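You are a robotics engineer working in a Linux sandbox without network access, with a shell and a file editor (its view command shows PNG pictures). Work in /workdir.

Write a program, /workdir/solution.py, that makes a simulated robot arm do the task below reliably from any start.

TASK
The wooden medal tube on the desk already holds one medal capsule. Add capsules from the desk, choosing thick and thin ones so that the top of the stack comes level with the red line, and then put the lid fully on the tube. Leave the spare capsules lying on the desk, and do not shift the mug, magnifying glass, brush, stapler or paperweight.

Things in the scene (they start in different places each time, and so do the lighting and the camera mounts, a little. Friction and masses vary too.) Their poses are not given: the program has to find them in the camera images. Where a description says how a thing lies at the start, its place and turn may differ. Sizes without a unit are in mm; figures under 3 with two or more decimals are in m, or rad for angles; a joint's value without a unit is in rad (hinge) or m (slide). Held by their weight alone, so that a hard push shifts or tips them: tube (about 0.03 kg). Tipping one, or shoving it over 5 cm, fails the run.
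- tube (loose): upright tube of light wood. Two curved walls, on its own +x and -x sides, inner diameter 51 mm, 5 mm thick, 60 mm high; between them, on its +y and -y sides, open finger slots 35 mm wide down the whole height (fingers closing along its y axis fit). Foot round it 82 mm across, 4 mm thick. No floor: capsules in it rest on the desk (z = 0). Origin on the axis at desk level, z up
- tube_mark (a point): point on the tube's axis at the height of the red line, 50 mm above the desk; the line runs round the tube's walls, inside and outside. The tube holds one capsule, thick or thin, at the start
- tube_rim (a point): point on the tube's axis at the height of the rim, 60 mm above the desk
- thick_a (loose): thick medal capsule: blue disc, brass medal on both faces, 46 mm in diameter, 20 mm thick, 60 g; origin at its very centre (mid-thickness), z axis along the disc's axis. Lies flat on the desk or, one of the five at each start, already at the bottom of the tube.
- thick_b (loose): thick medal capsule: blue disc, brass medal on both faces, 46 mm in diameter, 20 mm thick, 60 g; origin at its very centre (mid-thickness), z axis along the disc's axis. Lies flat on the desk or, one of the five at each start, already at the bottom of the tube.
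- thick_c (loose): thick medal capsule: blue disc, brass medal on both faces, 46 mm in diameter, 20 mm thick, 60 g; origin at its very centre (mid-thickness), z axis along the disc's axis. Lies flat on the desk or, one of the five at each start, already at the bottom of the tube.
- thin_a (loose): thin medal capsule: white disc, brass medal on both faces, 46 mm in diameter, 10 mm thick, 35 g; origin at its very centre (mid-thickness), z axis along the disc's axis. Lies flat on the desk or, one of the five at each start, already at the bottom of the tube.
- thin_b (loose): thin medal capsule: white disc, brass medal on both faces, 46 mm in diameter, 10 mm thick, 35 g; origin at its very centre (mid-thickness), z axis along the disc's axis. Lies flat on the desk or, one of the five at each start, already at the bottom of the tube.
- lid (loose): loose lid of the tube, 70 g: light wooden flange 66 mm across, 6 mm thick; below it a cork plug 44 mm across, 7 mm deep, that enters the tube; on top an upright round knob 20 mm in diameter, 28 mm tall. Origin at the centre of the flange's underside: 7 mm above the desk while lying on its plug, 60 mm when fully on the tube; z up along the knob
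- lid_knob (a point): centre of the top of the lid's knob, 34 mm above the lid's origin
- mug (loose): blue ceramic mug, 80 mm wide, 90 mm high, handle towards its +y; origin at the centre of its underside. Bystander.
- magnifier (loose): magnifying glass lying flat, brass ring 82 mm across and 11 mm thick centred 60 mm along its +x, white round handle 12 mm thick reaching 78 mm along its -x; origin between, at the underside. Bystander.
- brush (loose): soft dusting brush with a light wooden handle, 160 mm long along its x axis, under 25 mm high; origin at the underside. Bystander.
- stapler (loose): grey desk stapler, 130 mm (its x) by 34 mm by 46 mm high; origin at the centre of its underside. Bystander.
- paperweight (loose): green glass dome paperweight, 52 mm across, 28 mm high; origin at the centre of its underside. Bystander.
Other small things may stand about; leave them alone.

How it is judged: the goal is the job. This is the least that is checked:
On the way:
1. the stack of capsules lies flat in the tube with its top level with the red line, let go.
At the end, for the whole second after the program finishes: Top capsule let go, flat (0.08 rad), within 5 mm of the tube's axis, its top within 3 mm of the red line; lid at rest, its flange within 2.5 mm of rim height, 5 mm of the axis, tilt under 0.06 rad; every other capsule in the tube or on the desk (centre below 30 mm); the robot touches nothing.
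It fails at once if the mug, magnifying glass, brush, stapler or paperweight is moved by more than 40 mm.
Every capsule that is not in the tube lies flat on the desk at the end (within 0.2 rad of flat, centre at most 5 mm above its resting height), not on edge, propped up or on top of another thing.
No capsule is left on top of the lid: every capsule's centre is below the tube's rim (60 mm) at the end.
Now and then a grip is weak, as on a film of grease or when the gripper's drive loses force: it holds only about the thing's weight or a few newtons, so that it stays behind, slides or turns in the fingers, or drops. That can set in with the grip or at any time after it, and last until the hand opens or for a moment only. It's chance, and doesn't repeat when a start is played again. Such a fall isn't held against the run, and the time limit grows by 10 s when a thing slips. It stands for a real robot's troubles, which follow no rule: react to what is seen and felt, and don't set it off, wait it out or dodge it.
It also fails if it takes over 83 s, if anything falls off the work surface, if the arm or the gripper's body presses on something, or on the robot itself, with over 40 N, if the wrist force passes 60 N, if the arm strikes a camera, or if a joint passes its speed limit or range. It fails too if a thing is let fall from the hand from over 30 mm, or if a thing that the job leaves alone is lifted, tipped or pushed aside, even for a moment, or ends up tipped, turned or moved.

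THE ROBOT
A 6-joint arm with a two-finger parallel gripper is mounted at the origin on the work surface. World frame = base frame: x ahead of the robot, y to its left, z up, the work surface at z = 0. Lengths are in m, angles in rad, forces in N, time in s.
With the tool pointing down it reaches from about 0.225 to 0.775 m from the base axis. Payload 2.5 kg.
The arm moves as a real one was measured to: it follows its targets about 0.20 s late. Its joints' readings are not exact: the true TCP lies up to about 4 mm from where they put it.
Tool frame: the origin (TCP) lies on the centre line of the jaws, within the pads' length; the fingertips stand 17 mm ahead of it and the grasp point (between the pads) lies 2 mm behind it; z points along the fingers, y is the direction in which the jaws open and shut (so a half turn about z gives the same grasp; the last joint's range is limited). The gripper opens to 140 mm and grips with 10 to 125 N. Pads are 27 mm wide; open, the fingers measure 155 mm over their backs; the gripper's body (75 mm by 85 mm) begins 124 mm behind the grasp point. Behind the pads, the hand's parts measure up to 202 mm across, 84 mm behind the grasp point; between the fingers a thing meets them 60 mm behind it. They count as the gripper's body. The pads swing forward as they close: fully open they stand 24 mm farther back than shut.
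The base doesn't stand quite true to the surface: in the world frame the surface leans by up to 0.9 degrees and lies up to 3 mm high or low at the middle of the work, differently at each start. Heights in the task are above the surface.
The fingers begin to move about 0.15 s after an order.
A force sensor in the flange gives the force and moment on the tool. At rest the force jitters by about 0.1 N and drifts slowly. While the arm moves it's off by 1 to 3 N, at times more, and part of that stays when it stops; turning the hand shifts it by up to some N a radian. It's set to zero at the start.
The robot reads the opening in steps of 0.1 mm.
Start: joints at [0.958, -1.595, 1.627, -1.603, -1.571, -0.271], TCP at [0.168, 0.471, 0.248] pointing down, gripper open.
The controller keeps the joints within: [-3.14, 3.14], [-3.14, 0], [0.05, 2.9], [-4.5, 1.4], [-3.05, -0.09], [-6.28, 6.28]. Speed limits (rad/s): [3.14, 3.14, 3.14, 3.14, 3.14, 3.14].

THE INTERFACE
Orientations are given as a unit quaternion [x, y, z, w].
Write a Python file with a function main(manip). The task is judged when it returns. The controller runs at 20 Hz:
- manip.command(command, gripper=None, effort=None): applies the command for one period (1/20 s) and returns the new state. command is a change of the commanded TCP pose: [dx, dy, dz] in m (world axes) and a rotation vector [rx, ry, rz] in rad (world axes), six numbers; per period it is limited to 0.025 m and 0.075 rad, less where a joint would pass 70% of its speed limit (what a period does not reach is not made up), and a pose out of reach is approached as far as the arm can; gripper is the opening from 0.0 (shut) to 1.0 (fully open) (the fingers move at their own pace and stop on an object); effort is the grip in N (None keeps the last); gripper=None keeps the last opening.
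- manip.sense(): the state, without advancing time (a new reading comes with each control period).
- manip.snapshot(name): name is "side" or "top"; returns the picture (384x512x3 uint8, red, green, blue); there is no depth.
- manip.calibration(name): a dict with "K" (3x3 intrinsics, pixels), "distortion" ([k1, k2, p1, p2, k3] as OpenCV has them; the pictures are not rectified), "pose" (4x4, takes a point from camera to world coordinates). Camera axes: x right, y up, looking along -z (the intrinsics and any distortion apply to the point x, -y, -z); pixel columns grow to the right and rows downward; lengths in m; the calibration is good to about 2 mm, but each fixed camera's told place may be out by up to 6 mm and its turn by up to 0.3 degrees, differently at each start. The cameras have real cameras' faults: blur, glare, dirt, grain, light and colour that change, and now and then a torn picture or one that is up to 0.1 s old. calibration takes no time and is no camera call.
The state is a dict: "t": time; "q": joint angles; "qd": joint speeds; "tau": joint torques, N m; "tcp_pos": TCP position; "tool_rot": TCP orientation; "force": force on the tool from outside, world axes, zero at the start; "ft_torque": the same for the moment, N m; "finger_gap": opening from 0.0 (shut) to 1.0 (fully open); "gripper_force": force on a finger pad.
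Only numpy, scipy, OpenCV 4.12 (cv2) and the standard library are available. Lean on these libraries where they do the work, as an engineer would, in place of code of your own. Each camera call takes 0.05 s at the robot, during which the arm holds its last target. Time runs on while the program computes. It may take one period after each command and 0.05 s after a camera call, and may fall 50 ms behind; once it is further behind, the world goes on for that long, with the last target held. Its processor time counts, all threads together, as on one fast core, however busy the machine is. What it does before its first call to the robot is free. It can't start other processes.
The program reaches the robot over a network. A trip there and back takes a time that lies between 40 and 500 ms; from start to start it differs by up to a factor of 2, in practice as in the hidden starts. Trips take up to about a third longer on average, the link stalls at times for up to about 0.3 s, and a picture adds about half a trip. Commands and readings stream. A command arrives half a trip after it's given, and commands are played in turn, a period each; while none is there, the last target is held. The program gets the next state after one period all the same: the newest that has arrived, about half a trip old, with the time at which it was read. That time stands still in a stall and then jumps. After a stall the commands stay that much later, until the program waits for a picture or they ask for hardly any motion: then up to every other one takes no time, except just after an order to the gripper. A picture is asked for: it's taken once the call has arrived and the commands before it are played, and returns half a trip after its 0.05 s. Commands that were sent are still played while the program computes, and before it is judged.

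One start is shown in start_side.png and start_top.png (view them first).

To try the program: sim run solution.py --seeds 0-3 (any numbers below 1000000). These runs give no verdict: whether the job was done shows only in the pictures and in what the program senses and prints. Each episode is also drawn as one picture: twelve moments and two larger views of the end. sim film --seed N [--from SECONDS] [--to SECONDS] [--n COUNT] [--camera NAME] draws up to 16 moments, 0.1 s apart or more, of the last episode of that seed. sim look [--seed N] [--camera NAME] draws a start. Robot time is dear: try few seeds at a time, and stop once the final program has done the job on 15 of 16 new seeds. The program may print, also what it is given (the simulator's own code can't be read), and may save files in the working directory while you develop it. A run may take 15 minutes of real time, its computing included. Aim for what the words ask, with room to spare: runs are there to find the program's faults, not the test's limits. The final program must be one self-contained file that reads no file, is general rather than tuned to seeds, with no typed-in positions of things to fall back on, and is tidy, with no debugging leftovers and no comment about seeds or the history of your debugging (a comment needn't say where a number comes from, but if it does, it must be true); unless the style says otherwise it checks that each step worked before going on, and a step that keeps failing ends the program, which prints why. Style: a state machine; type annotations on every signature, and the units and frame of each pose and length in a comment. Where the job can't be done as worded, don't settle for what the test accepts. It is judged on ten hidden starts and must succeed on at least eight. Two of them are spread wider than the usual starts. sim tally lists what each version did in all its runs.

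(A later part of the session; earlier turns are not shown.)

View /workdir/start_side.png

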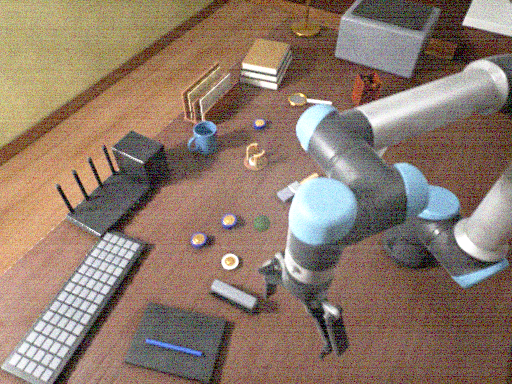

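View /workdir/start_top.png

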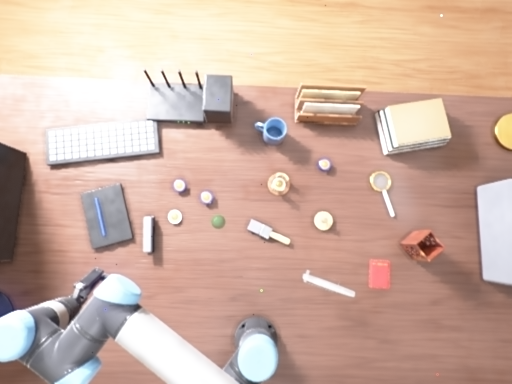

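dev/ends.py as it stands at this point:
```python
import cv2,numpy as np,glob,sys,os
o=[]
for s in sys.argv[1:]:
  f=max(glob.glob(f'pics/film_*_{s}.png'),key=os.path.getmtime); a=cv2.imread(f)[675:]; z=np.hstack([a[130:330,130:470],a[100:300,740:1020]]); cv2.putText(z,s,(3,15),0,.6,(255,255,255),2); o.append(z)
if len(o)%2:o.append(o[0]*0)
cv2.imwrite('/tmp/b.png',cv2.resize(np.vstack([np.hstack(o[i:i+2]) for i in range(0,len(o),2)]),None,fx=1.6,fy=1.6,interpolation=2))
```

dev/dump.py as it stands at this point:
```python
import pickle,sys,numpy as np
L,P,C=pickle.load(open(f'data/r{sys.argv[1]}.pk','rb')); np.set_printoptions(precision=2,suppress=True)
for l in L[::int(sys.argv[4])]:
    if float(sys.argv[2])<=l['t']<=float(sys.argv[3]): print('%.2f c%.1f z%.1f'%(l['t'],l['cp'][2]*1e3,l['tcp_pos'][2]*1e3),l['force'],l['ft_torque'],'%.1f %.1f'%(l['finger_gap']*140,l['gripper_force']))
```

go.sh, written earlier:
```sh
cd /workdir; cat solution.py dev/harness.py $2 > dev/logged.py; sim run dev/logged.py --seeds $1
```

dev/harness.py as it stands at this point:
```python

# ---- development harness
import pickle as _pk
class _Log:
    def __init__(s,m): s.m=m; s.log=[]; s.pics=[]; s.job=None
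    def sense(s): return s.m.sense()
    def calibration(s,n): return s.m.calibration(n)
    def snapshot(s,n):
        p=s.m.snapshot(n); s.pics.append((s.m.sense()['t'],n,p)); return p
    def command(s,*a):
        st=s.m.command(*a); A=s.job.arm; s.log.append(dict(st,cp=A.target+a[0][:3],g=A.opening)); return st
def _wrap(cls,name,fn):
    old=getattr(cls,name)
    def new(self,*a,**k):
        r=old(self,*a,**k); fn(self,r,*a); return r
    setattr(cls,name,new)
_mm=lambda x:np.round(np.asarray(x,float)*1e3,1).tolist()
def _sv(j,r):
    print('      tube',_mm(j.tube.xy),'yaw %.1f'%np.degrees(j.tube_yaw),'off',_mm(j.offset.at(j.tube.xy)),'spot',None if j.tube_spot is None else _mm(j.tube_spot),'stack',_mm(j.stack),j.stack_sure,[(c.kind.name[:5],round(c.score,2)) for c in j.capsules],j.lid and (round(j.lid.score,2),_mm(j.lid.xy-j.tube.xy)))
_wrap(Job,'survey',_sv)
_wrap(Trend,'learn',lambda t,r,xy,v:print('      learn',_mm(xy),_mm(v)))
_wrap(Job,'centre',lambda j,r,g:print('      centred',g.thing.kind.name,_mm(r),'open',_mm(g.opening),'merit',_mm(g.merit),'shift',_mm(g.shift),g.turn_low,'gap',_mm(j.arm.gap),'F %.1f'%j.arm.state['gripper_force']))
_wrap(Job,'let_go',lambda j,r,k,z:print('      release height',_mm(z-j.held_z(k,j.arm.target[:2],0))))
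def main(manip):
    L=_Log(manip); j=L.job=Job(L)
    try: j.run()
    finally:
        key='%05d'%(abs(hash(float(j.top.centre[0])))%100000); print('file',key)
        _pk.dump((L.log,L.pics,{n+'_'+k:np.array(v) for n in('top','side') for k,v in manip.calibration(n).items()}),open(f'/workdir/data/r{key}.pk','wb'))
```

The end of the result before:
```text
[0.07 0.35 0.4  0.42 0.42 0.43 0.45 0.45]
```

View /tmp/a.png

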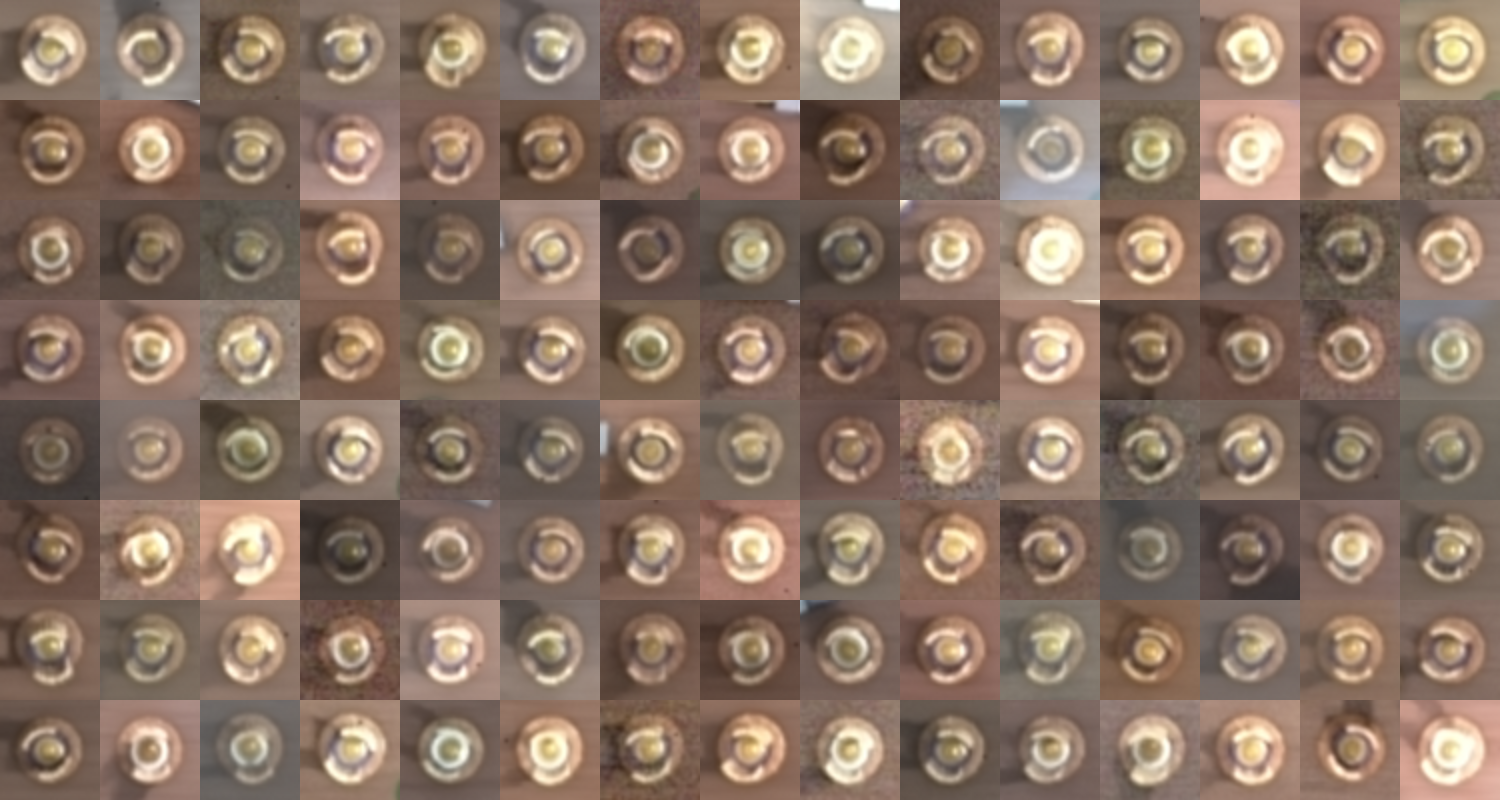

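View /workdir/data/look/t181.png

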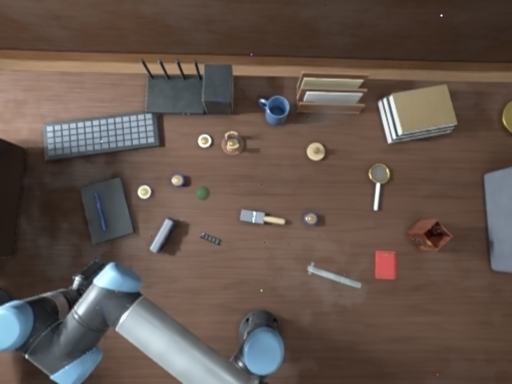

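```bash
cd /workdir; for s in 11 181 138 113; do sh dev/go.sh $s > /tmp/o$s.txt 2>&1 & done; wait; for s in 116 197; do sh dev/go.sh $s > /tmp/o$s.txt 2>&1; done;  for s in 11 181 138 113 116 197; do grep -v "learn\|drawn\|1 run" /tmp/o$s.txt | cut -c1-190; done; python3 dev/ends.py 11 181 138 113 116 197; sim tally | tail -3
```

View /tmp/b.png

```text
seed 11: ran (71.13 s, 1.34 s of it while the program computed)
  peaks (forces smoothed over 0.04 s; joint_speed as a share of its limit): {'wrist_N': 18.68, 'joint_speed': 0.57}
  printed:
      0.0 s  SURVEY
          tube [470.7, -88.8] yaw 0.0 off [0.0, 0.0] spot None stack 10.0 True [('thick', 0.9), ('thick', 0.86), ('thin ', 0.7), ('thick', 0.67)] (0.87, [50.3, -258.9])
      0.0 s  REGISTER
          centred thick capsule [420.2, -279.8] open 83.5 merit 30.7 shift [0.0, 0.0] True gap 45.1 F 12.0
          release height -0.1
     12.1 s  SURVEY
          tube [469.6, -88.7] yaw -33.4 off [4.1, -2.7] spot None stack 10.0 True [('thick', 0.89), ('thick', 0.88), ('thick', 0.85), ('thin ', 0.63)] (0.86, [51.7, -259.4])
     13.4 s  CENTRE_TUBE
          centred tube [473.7, -91.4] open 72.4 merit 15.9 shift [0.0, 0.0] False gap 60.9 F 12.0
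          release height -0.2
     23.6 s  PICK
     26.8 s  ADD_CAPSULE
          release height 9.6
     32.2 s  PICK
          centred thick capsule [465.2, 122.4] open 61.4 merit 12.0 shift [-30.0, 0.0] False gap 45.1 F 11.9
     41.3 s  PICK failed: the thick capsule slipped out of the hand
     42.2 s  SURVEY
          tube [470.2, -87.5] yaw -33.1 off [4.1, -2.7] spot [473.7, -91.4] stack 30.0 True [('thick', 0.88), ('thick', 0.81), ('thin ', 0.64)] (0.87, [51.3, -260.2])
     43.2 s  PICK
          centred thick capsule [462.4, 123.8] open 61.3 merit 7.3 shift [0.0, 0.0] False gap 45.1 F 11.9
     52.0 s  ADD_CAPSULE
          release height 30.4
     57.4 s  PICK
          centred lid [525.7, -350.5] open 30.5 merit 17.2 shift [0.0, 0.0] True gap 18.6 F 11.6
     63.9 s  CLOSE_TUBE
          release height 52.8
     67.8 s  SURVEY
          tube [470.2, -87.5] yaw -33.1 off [4.1, -2.7] spot [473.7, -91.4] stack 50.0 True [('thick', 0.66), ('thin ', 0.66)] (0.0, [0.0, 0.0])
     69.8 s  done: the tube is filled to the line and closed
    file 04128
seed 181: stopped at 15.12 s: the force at the wrist passed 60 N (15.12 s, 0.68 s of it while the program computed)
  peaks (forces smoothed over 0.04 s; joint_speed as a share of its limit): {'wrist_N': 76.99, 'joint_speed': 0.48}
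  printed:
      0.0 s  SURVEY
          tube [679.8, 118.1] yaw 0.0 off [0.0, 0.0] spot None stack 20.0 True [('thin ', 0.94), ('thin ', 0.92), ('thick', 0.9), ('thick', 0.84)] (0.89, [-31.1, -311.9])
      0.0 s  REGISTER
          centred thick capsule [530.9, 315.2] open 83.6 merit 30.8 shift [0.0, 0.0] True gap 45.1 F 12.1
          release height -0.0
     10.3 s  SURVEY
          tube [683.3, 117.6] yaw 9.2 off [8.8, -5.4] spot None stack 20.0 True [('thin ', 0.94), ('thin ', 0.92), ('thick', 0.91), ('thick', 0.84)] (0.89, [-34.6, -311.4])
     11.7 s  CENTRE_TUBE
    file 67776
seed 138: ran (60.26 s, 0.81 s of it while the program computed)
  peaks (forces smoothed over 0.04 s; joint_speed as a share of its limit): {'wrist_N': 20.29, 'joint_speed': 0.58}
  printed:
      0.0 s  SURVEY
          tube [573.6, -54.3] yaw 0.0 off [0.0, 0.0] spot None stack 20.0 True [('thin ', 0.94), ('thin ', 0.93), ('thick', 0.9), ('thick', 0.84)] (0.92, [-150.8, -302.9])
      0.0 s  REGISTER
          centred thin capsule [449.8, 186.8] open 83.1 merit 30.5 shift [0.0, 0.0] True gap 44.7 F 12.5
          release height -0.1
     12.1 s  SURVEY
          tube [570.5, -54.1] yaw 31.9 off [-0.7, 0.5] spot None stack 20.0 True [('thin ', 0.94), ('thin ', 0.93), ('thick', 0.89), ('thick', 0.84)] (0.92, [-147.6, -302.8])
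     13.2 s  CENTRE_TUBE
          centred tube [569.7, -53.6] open 73.8 merit 18.4 shift [0.0, 0.0] True gap 60.9 F 11.9
          release height -0.1
     22.9 s  PICK
     26.4 s  ADD_CAPSULE
          release height 20.3
     32.6 s  PICK
          centred thick capsule [639.8, 278.4] open 57.8 merit 17.9 shift [0.0, 0.0] True gap 45.1 F 12.2
     40.0 s  ADD_CAPSULE
          release height 30.0
     45.5 s  PICK
          centred lid [422.1, -356.4] open 38.3 merit 21.2 shift [0.0, 0.0] True gap 18.6 F 11.6
     52.6 s  CLOSE_TUBE
          release height 53.0
     56.5 s  SURVEY
          tube [570.5, -54.1] yaw 31.9 off [-0.7, 0.5] spot [569.7, -53.6] stack 50.0 True [('thin ', 0.94), ('thick', 0.9)] (0.0, [0.0, 0.0])
     58.9 s  done: the tube is filled to the line and closed
    file 63936
seed 113: ran (58.23 s, 0.91 s of it while the program computed)
  peaks (forces smoothed over 0.04 s; joint_speed as a share of its limit): {'wrist_N': 16.93, 'joint_speed': 0.55}
  printed:
      0.0 s  SURVEY
          tube [477.1, -53.2] yaw 0.0 off [0.0, 0.0] spot None stack 10.0 True [('thin ', 0.92), ('thick', 0.9), ('thick', 0.9), ('thick', 0.9)] (0.89, [-43.9, -142.7])
      0.0 s  REGISTER
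          centred thick capsule [614.8, -275.1] open 83.5 merit 30.7 shift [0.0, 0.0] True gap 45.1 F 12.3
          release height -0.0
     11.6 s  SURVEY
          tube [475.8, -53.9] yaw 9.3 off [-5.6, -5.0] spot None stack 10.0 True [('thin ', 0.92), ('thick', 0.91), ('thick', 0.9), ('thick', 0.89)] (0.89, [-42.6, -141.9])
     13.1 s  CENTRE_TUBE
          centred tube [470.2, -58.9] open 73.5 merit 3.8 shift [0.0, 0.0] False gap 60.9 F 11.8
          release height 0.1
     22.7 s  PICK
     25.5 s  ADD_CAPSULE
          release height 10.4
     31.1 s  PICK
          centred thick capsule [402.7, 221.6] open 64.1 merit 21.0 shift [0.0, 0.0] True gap 45.1 F 11.7
     38.4 s  ADD_CAPSULE
          release height 30.3
     44.0 s  PICK
          centred lid [427.5, -201.0] open 31.6 merit 17.8 shift [0.0, 0.0] True gap 18.6 F 11.6
     51.1 s  CLOSE_TUBE
          release height 53.1
     54.7 s  SURVEY
          tube [475.8, -53.9] yaw 9.3 off [-5.6, -5.0] spot [470.2, -58.9] stack 50.0 True [('thin ', 0.92), ('thick', 0.9)] (0.0, [0.0, 0.0])
     56.9 s  done: the tube is filled to the line and closed
    file 07744
seed 116: stopped at 83.00 s: out of time (83.0 s, 0.98 s of it while the program computed)
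  peaks (forces smoothed over 0.04 s; joint_speed as a share of its limit): {'wrist_N': 45.5, 'joint_speed': 0.58}
  printed:
      0.0 s  SURVEY
          tube [443.6, 151.1] yaw 0.0 off [0.0, 0.0] spot None stack 20.0 True [('thin ', 0.92), ('thin ', 0.91), ('thick', 0.84), ('thick', 0.83)] (0.88, [-38.2, -451.8])
      0.0 s  REGISTER
          centred thin capsule [438.5, 292.3] open 83.5 merit 30.7 shift [0.0, 0.0] True gap 44.8 F 12.4
          release height 0.0
     10.7 s  SURVEY
          tube [442.2, 150.9] yaw 31.7 off [8.0, -3.2] spot None stack 20.0 True [('thin ', 0.93), ('thin ', 0.91), ('thick', 0.84), ('thick', 0.83)] (0.87, [-36.8, -451.6])
     11.9 s  CENTRE_TUBE
          centred tube [450.2, 147.7] open 71.6 merit 3.1 shift [0.0, 0.0] False gap 60.9 F 11.9
          release height 0.0
     21.2 s  PICK
     24.1 s  ADD_CAPSULE
     26.7 s  PUT_BACK
          release height 0.0
     31.8 s  PUT_BACK failed: the thin capsule met the rim and was put back
     32.7 s  SURVEY
          tube [447.4, 155.1] yaw 32.0 off [8.0, -3.2] spot None stack 20.0 True [('thin ', 0.93), ('thin ', 0.91), ('thick', 0.84), ('thick', 0.84)] (0.87, [-41.9, -455.9])
     33.9 s  CENTRE_TUBE
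          centred tube [455.4, 151.9] open 71.6 merit 7.8 shift [0.0, 0.0] False gap 60.9 F 11.9
          release height 0.0
     43.1 s  PICK
     46.6 s  PICK failed: the jaws close to 31 mm on the thin capsule
     47.5 s  SURVEY
          tube [452.2, 159.0] yaw 30.6 off [8.0, -3.2] spot None stack 20.0 True [('thin ', 0.91), ('thick', 0.84), ('thick', 0.84)] (0.87, [-46.8, -459.6])
     48.7 s  CENTRE_TUBE
          centred tube [460.3, 155.8] open 71.5 merit 12.5 shift [0.0, 0.0] False gap 60.9 F 11.9
          release height -0.0
     58.0 s  PICK
          centred thick capsule [580.7, -168.7] open 62.9 merit 20.4 shift [0.0, 0.0] True gap 45.1 F 12.2
     65.3 s  ADD_CAPSULE
          release height 20.2
     71.0 s  PICK
          centred thin capsule [665.7, 123.5] open 59.0 merit 18.5 shift [0.0, 0.0] True gap 44.8 F 12.5
     77.7 s  ADD_CAPSULE
          release height 40.1
     82.9 s  PICK
    file 08864
seed 197: ran (61.0 s, 0.41 s of it while the program computed)
  peaks (forces smoothed over 0.04 s; joint_speed as a share of its limit): {'wrist_N': 12.3, 'joint_speed': 0.45}
  printed:
      0.0 s  SURVEY
          tube [451.6, 45.3] yaw 0.0 off [0.0, 0.0] spot None stack 10.0 True [('thin ', 0.89), ('thick', 0.89), ('thick', 0.75), ('thick', 0.74)] (0.92, [-20.4, -357.9])
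      0.0 s  REGISTER
          centred thick capsule [509.5, 233.7] open 83.2 merit 30.6 shift [0.0, 0.0] True gap 45.1 F 11.9
          release height -0.1
     10.0 s  SURVEY
          tube [451.0, 44.5] yaw 5.1 off [8.0, -2.7] spot None stack 10.0 True [('thin ', 0.89), ('thick', 0.88), ('thick', 0.75), ('thick', 0.73)] (0.91, [-19.4, -357.3])
     11.3 s  CENTRE_TUBE
          centred tube [459.1, 41.9] open 72.5 merit 17.7 shift [0.0, 0.0] True gap 61.1 F 11.6
          release height 0.1
     19.5 s  PICK
     22.1 s  ADD_CAPSULE
          release height 10.7
     27.6 s  PICK
          centred thick capsule [505.9, -254.3] open 63.1 merit 20.5 shift [0.0, 0.0] False gap 45.1 F 11.9
     35.6 s  ADD_CAPSULE
          release height 26.9
     42.1 s  GAUGE_STACK
     47.3 s  PICK
          centred lid [439.3, -315.3] open 38.4 merit 21.2 shift [0.0, 0.0] True gap 18.8 F 11.6
     53.8 s  CLOSE_TUBE
          release height 53.0
     57.8 s  SURVEY
          tube [451.0, 44.5] yaw 5.1 off [8.0, -2.7] spot [459.1, 41.9] stack 50.0 True [('thin ', 0.89), ('thick', 0.74)] (0.0, [0.0, 0.0])
     59.6 s  done: the tube is filled to the line and closed
    file 54464
version 9, dev/logged.py: 1 runs, on seeds 11; peak wrist force 30 N, highest fall 70 mm, largest shift of a thing to be left alone 0 mm
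version 10, dev/logged.py: 6 runs, on seeds 11,113,116,138,181,197; peak wrist force 77 N, highest fall 1 mm, largest shift of a thing to be left alone 0 mm
The program as it stands hasn't run.
```

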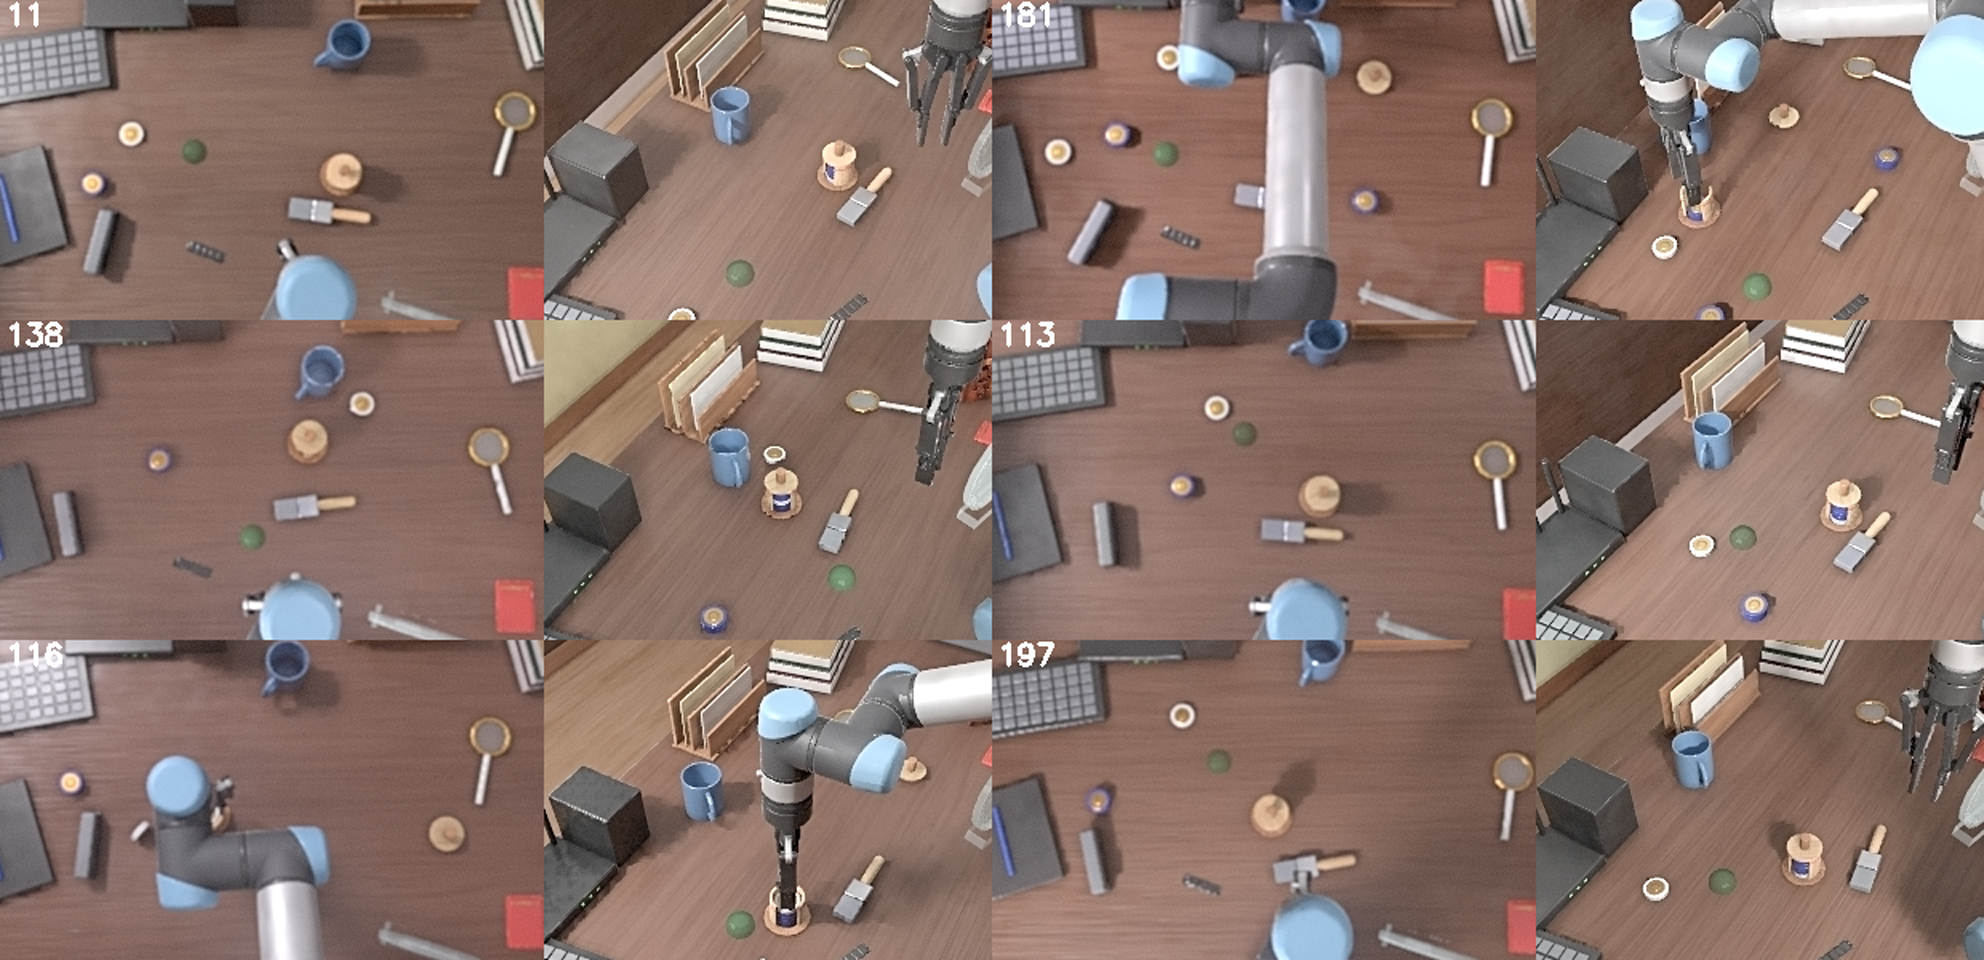

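```bash
cd /workdir; sim film --seed 116 --from 6.5 --to 11.5 --n 16; sim film --seed 116 --from 45.5 --to 47.6 --n 16;  python3 - <<'E'
h=open('dev/harness.py').read()
h=h.replace("    L=_Log(manip);","    C={n+'_'+k:np.array(v) for n in('top','side') for k,v in manip.calibration(n).items()}\n    L=_Log(manip);").replace("{n+'_'+k:np.array(v) for n in('top','side') for k,v in manip.calibration(n).items()}),open","C),open")
open('dev/harness.py','w').write(h)
E
cat > dev/iS.py <<'E'

def _stop(j):
    j.plan(j.tube); return State.DONE
Job.centre_tube=_stop
E
sh dev/go.sh 116 dev/iS.py; sh dev/go.sh 181 dev/iS.py; python3 dev/dump.py 08864 5.5 10.7 1 | uniq -f3 | head -120
```

```text
picture: /workdir/pics/part_1_116.png
picture: /workdir/pics/part_2_116.png
seed 116: ran (14.53 s, 0.61 s of it while the program computed)
  peaks (forces smoothed over 0.04 s; joint_speed as a share of its limit): {'wrist_N': 21.16, 'joint_speed': 0.56}
  printed:
      0.0 s  SURVEY
          tube [443.6, 151.1] yaw 0.0 off [0.0, 0.0] spot None stack 20.0 True [('thin ', 0.92), ('thin ', 0.91), ('thick', 0.84), ('thick', 0.83)] (0.88, [-38.2, -451.8])
      0.0 s  REGISTER
          learn [438.5, 292.3] 0.8
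          centred thin capsule [438.5, 292.3] open 83.5 merit 30.7 shift [0.0, 0.0] True gap 44.8 F 12.4
          release height 0.0
     10.6 s  SURVEY
          learn [430.2, 295.5] [8.3, -3.3]
          tube [443.2, 150.5] yaw 31.5 off [8.0, -3.2] spot None stack 20.0 True [('thin ', 0.93), ('thin ', 0.92), ('thick', 0.88), ('thick', 0.83)] (0.87, [-37.8, -451.2])
     11.8 s  CENTRE_TUBE
     13.2 s  done: the tube is filled to the line and closed
    file 08864
seed 116 drawn, picture: /workdir/pics/film_29_116.png
1 run
seed 181: ran (14.12 s, 0.36 s of it while the program computed)
  peaks (forces smoothed over 0.04 s; joint_speed as a share of its limit): {'wrist_N': 12.48, 'joint_speed': 0.48}
  printed:
      0.0 s  SURVEY
          tube [679.8, 118.1] yaw 0.0 off [0.0, 0.0] spot None stack 20.0 True [('thin ', 0.94), ('thin ', 0.92), ('thick', 0.9), ('thick', 0.84)] (0.89, [-31.1, -311.9])
      0.0 s  REGISTER
          learn [530.9, 315.2] -1.5
          centred thick capsule [530.9, 315.2] open 83.6 merit 30.8 shift [0.0, 0.0] True gap 45.1 F 12.1
          release height -0.0
     10.1 s  SURVEY
          learn [521.6, 320.7] [9.2, -5.6]
          tube [682.3, 118.1] yaw 9.9 off [8.8, -5.3] spot None stack 20.0 True [('thin ', 0.94), ('thin ', 0.92), ('thick', 0.91), ('thick', 0.84)] (0.89, [-33.5, -312.0])
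     11.5 s  CENTRE_TUBE
     12.8 s  done: the tube is filled to the line and closed
    file 67776
seed 181 drawn, picture: /workdir/pics/film_30_181.png
1 run
5.74 c12.4 z12.9 [-1.53  3.24  0.62] [-0.07 -0.03  0.01] 83.4 0.0
5.78 c11.4 z12.8 [-1.51  3.31  0.38] [-0.06 -0.02  0.01] 83.4 0.0
5.84 c11.3 z12.7 [-1.48  3.36  0.61] [-0.05 -0.03  0.02] 83.4 0.0
5.89 c11.3 z12.7 [-1.78  3.21  0.67] [-0.08 -0.03  0.01] 83.4 0.0
5.94 c11.2 z12.6 [-1.66  3.2   0.61] [-0.06 -0.02  0.01] 83.4 0.0
5.99 c11.1 z12.6 [-1.86  3.18  0.45] [-0.06 -0.03  0.01] 83.4 0.0
6.03 c11.1 z12.4 [-1.89  3.23  0.95] [-0.04 -0.03  0.  ] 83.4 0.0
6.09 c10.9 z12.1 [-1.38  3.29  0.43] [-0.08 -0.02  0.01] 83.4 0.0
6.13 c10.6 z11.8 [-1.48  3.    0.54] [-0.05 -0.03  0.  ] 83.4 0.0
6.19 c10.3 z11.5 [-1.42  3.22  0.39] [-0.06 -0.03  0.02] 83.4 0.0
6.24 c10.1 z11.3 [-1.62  3.53  0.67] [-0.06 -0.02  0.02] 83.4 0.0
6.29 c9.9 z11.2 [-1.55  3.58  0.26] [-0.07 -0.02  0.01] 83.4 0.0
6.33 c9.7 z11.0 [-1.72  3.7   0.78] [-0.09  0.01  0.01] 83.4 0.2
6.39 c9.5 z10.9 [-4.92  2.43 10.77] [-0.67  1.4  -0.04] 83.4 5.1
6.43 c12.9 z10.9 [-6.32  2.18 14.77] [-0.92  2.   -0.07] 83.6 7.1
6.49 c18.3 z10.8 [-8.4   1.45 19.91] [-1.27  2.79 -0.09] 83.6 9.7
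6.54 c18.3 z10.8 [-8.61  1.4  21.02] [-1.36  3.01 -0.11] 83.6 10.3
6.58 c18.3 z11.0 [-4.12  2.72  5.19] [-0.54  1.   -0.04] 83.6 2.5
6.64 c18.3 z12.1 [-1.26  3.02  0.  ] [-0.06  0.    0.01] 83.4 0.0
6.69 c18.3 z13.8 [-1.39  3.32  0.51] [-0.07 -0.02  0.01] 83.4 0.0
6.74 c18.3 z15.3 [-1.58  3.67  0.16] [-0.07 -0.03  0.02] 83.4 0.0
6.79 c18.3 z16.4 [-1.13  3.34  0.09] [-0.07 -0.03  0.02] 83.4 0.0
6.84 c18.3 z17.1 [-1.3   3.01  0.09] [-0.06 -0.03  0.01] 83.4 0.0
6.89 c18.3 z17.5 [-1.49  3.   -0.03] [-0.05 -0.01  0.03] 83.4 0.0
6.93 c18.3 z17.8 [-1.85  3.46 -0.34] [-0.06 -0.02  0.01] 83.4 0.0
6.99 c18.3 z18.0 [-1.74  3.46 -0.07] [-0.06 -0.02  0.02] 83.4 0.0
7.04 c18.3 z18.1 [-1.57  3.62 -0.21] [-0.05 -0.04 -0.01] 83.4 0.0
7.09 c18.3 z18.2 [-1.71  3.46 -0.18] [-0.07 -0.03  0.01] 81.2 0.0
7.14 c18.3 z18.2 [-1.65  3.45 -0.11] [-0.06 -0.03  0.02] 76.3 0.0
7.19 c18.3 z18.2 [-1.55  3.4  -0.14] [-0.06 -0.04  0.01] 71.2 0.0
7.23 c18.3 z18.2 [-1.5   3.49 -0.07] [-0.04 -0.02  0.02] 67.8 0.0
7.29 c18.3 z18.2 [-1.4   3.57 -0.25] [-0.04 -0.03  0.01] 61.2 0.0
7.33 c18.3 z18.2 [-1.4   3.51 -0.24] [-0.05 -0.02 -0.  ] 57.8 0.0
7.39 c18.3 z18.3 [-1.61  3.38 -0.14] [-0.06 -0.02  0.02] 51.3 0.0
7.43 c18.3 z18.3 [-1.53  3.38 -0.24] [-0.07 -0.01  0.  ] 47.7 0.0
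7.48 c18.3 z18.4 [-1.86  3.34  1.66] [-0.09  0.06  0.02] 44.8 11.8
7.54 c18.3 z18.4 [-1.75  3.35  1.57] [-0.08  0.01  0.02] 44.8 11.8
7.59 c18.3 z18.4 [-1.73  3.46  1.37] [-0.06  0.02  0.01] 44.8 11.8
7.64 c18.3 z18.4 [-1.76  3.41  1.56] [-0.06  0.01  0.02] 44.8 11.8
7.69 c18.3 z18.4 [-1.76  3.41  1.49] [-0.07  0.    0.01] 44.8 11.8
7.74 c18.3 z18.4 [-1.72  3.42  1.47] [-0.07  0.02  0.  ] 44.8 11.8
7.79 c18.3 z18.4 [-1.63  3.46  1.5 ] [-0.06  0.01  0.02] 44.8 11.8
7.84 c18.3 z18.4 [-1.53  3.45 -0.11] [-0.05 -0.02  0.01] 47.1 0.0
7.88 c18.3 z18.3 [-1.44  3.34  0.16] [-0.06 -0.02  0.  ] 55.0 0.0
7.94 c18.3 z18.3 [-1.63  3.39 -0.16] [-0.06 -0.03  0.02] 56.0 0.0
7.99 c18.3 z18.3 [-1.58  3.47  0.08] [-0.06 -0.03  0.01] 56.0 0.0
8.04 c18.3 z18.3 [-1.73  3.49 -0.21] [-0.06 -0.02  0.02] 56.0 0.0
8.09 c18.3 z18.3 [-1.45  3.18  0.02] [-0.07 -0.03  0.02] 56.0 0.0
8.14 c18.3 z18.3 [-1.26  3.51  0.34] [-0.06 -0.03  0.02] 56.0 0.0
8.19 c18.3 z18.3 [-1.86  3.44 -0.46] [-0.07 -0.01  0.02] 56.0 0.0
8.24 c18.3 z18.3 [-1.27  3.23 -0.21] [-0.05 -0.01  0.02] 56.0 0.0
8.28 c18.3 z18.3 [-1.27  2.83 -0.36] [-0.05 -0.02  0.02] 56.0 0.0
8.34 c18.3 z18.3 [-0.9   2.63 -0.5 ] [-0.05 -0.01  0.01] 56.0 0.0
8.39 c18.3 z18.3 [-0.71  3.08 -0.57] [-0.06 -0.01 -0.  ] 56.0 0.0
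8.43 c18.3 z18.3 [-0.1   3.26 -0.99] [-0.03  0.   -0.  ] 56.0 0.0
8.47 c18.3 z18.3 [-0.75  2.39 -0.35] [-0.04 -0.    0.02] 56.0 0.0
8.53 c18.3 z18.3 [-0.63  1.59 -0.82] [-0.03 -0.    0.01] 56.0 0.0
8.58 c18.3 z18.3 [-0.06  1.52  0.21] [-0.03  0.   -0.  ] 56.0 0.0
8.63 c18.3 z18.3 [-0.18  1.93 -0.07] [-0.02  0.01  0.01] 56.0 0.0
8.69 c18.3 z18.3 [-0.45  1.83  0.32] [-0.03  0.02 -0.  ] 56.0 0.0
8.74 c18.3 z18.3 [-0.46  0.88  1.35] [ 0.01 -0.03 -0.  ] 56.0 0.0
8.79 c18.3 z18.3 [-0.47 -0.13  0.73] [-0.   -0.   -0.01] 56.0 0.0
8.84 c18.3 z18.3 [-0.3   0.71  0.05] [-0.    0.01  0.  ] 56.0 0.0
8.88 c18.3 z18.3 [ 0.58  0.52 -0.26] [-0.01 -0.01  0.  ] 56.0 0.0
8.94 c18.3 z18.3 [ 0.65 -0.43 -0.45] [ 0.01 -0.01  0.01] 56.0 0.0
8.99 c18.3 z18.3 [-0.01  0.16  0.55] [ 0.01 -0.02  0.01] 56.0 0.0
9.04 c18.3 z18.3 [0.54 0.14 0.39] [ 0.02 -0.03  0.01] 56.0 0.0
9.09 c18.3 z18.3 [-0.33 -0.73  0.08] [ 0.03 -0.01  0.01] 56.0 0.0
9.14 c18.3 z18.3 [-0.16 -1.    0.28] [ 0.03 -0.01  0.01] 56.0 0.0
9.19 c18.3 z18.3 [-0.05 -1.91 -1.  ] [ 0.02 -0.01 -0.01] 56.0 0.0
9.24 c18.3 z18.3 [-0.36 -1.35 -0.23] [ 0.03 -0.02  0.  ] 56.0 0.0
9.29 c18.3 z18.3 [-0.27 -1.88 -0.28] [ 0.02 -0.01 -0.01] 56.0 0.0
9.34 c18.3 z18.3 [ 0.2  -1.99 -0.57] [ 0.03 -0.01 -0.  ] 56.0 0.0
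9.38 c18.3 z18.3 [-0.42 -2.3  -0.26] [ 0.04 -0.03 -0.  ] 56.0 0.0
9.43 c18.3 z18.3 [-0.24 -1.9   0.38] [ 0.03 -0.03  0.  ] 56.0 0.0
9.49 c18.3 z18.3 [-0.49 -1.82 -0.19] [ 0.04 -0.02 -0.01] 56.0 0.0
9.53 c18.3 z18.3 [-0.66 -2.17  0.09] [ 0.03 -0.03 -0.01] 56.0 0.0
9.58 c18.3 z18.3 [-0.49 -2.18  0.1 ] [ 0.04 -0.01  0.01] 56.0 0.0
9.64 c18.3 z18.3 [-0.48 -1.91 -0.2 ] [ 0.06 -0.01  0.01] 53.6 0.0
9.69 c18.3 z18.3 [-0.2  -2.   -0.06] [ 0.01 -0.03  0.  ] 48.7 0.0
9.74 c18.3 z18.3 [-2.02 -2.29  7.77] [-0.21  0.63  0.01] 44.8 13.0
9.79 c18.3 z18.4 [-0.64 -1.94  1.85] [0.01 0.08 0.02] 44.8 12.4
9.84 c18.3 z18.4 [-0.58 -1.9   2.09] [0.02 0.06 0.01] 44.8 12.4
9.89 c18.3 z18.4 [-0.49 -1.62  2.03] [0.01 0.07 0.01] 44.8 12.4
9.94 c18.3 z18.4 [-0.46 -1.64  2.07] [0.03 0.06 0.  ] 44.8 12.4
9.98 c18.3 z18.4 [-0.49 -1.65  1.97] [0.01 0.05 0.01] 44.8 12.4
10.04 c18.3 z18.4 [-0.61 -1.67  1.9 ] [0.01 0.05 0.02] 44.8 12.4
10.09 c18.3 z18.4 [-0.39 -1.79  2.06] [0.01 0.06 0.  ] 44.8 12.4
10.14 c18.3 z18.4 [-0.41 -1.55  0.19] [ 0.04  0.03 -0.  ] 47.1 0.0
10.18 c18.3 z18.3 [-0.3  -1.56  0.03] [ 0.02  0.01 -0.  ] 55.0 0.0
10.24 c23.0 z18.3 [-0.53 -1.67 -0.03] [0.02 0.01 0.01] 56.0 0.0
10.29 c32.6 z18.3 [-0.41 -1.79 -0.01] [ 0.03 -0.01  0.  ] 56.0 0.0
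10.33 c46.9 z18.3 [-0.11 -1.77 -0.3 ] [ 0.03 -0.01  0.02] 56.0 0.0
10.39 c66.0 z19.0 [ 0.16 -1.88 -1.68] [ 0.04 -0.01  0.  ] 56.0 0.0
10.43 c85.0 z21.0 [ 0.13 -2.03 -2.09] [ 0.04 -0.    0.  ] 56.0 0.0
10.49 c104.1 z26.9 [ 0.07 -2.12 -1.37] [ 0.03  0.   -0.01] 56.0 0.0
10.53 c118.4 z34.1 [-0.29 -1.81 -3.14] [0.03 0.01 0.  ] 56.0 0.0
10.59 c128.0 z47.9 [-0.49 -0.65 -1.94] [ 0.05  0.01 -0.01] 56.0 0.0
10.64 c132.8 z62.5 [-0.38 -1.15 -0.94] [ 0.03 -0.02 -0.  ] 56.0 0.0
10.69 c140.2 z78.1 [-0.63 -2.    0.91] [ 0.05 -0.03 -0.  ] 56.0 0.0
```

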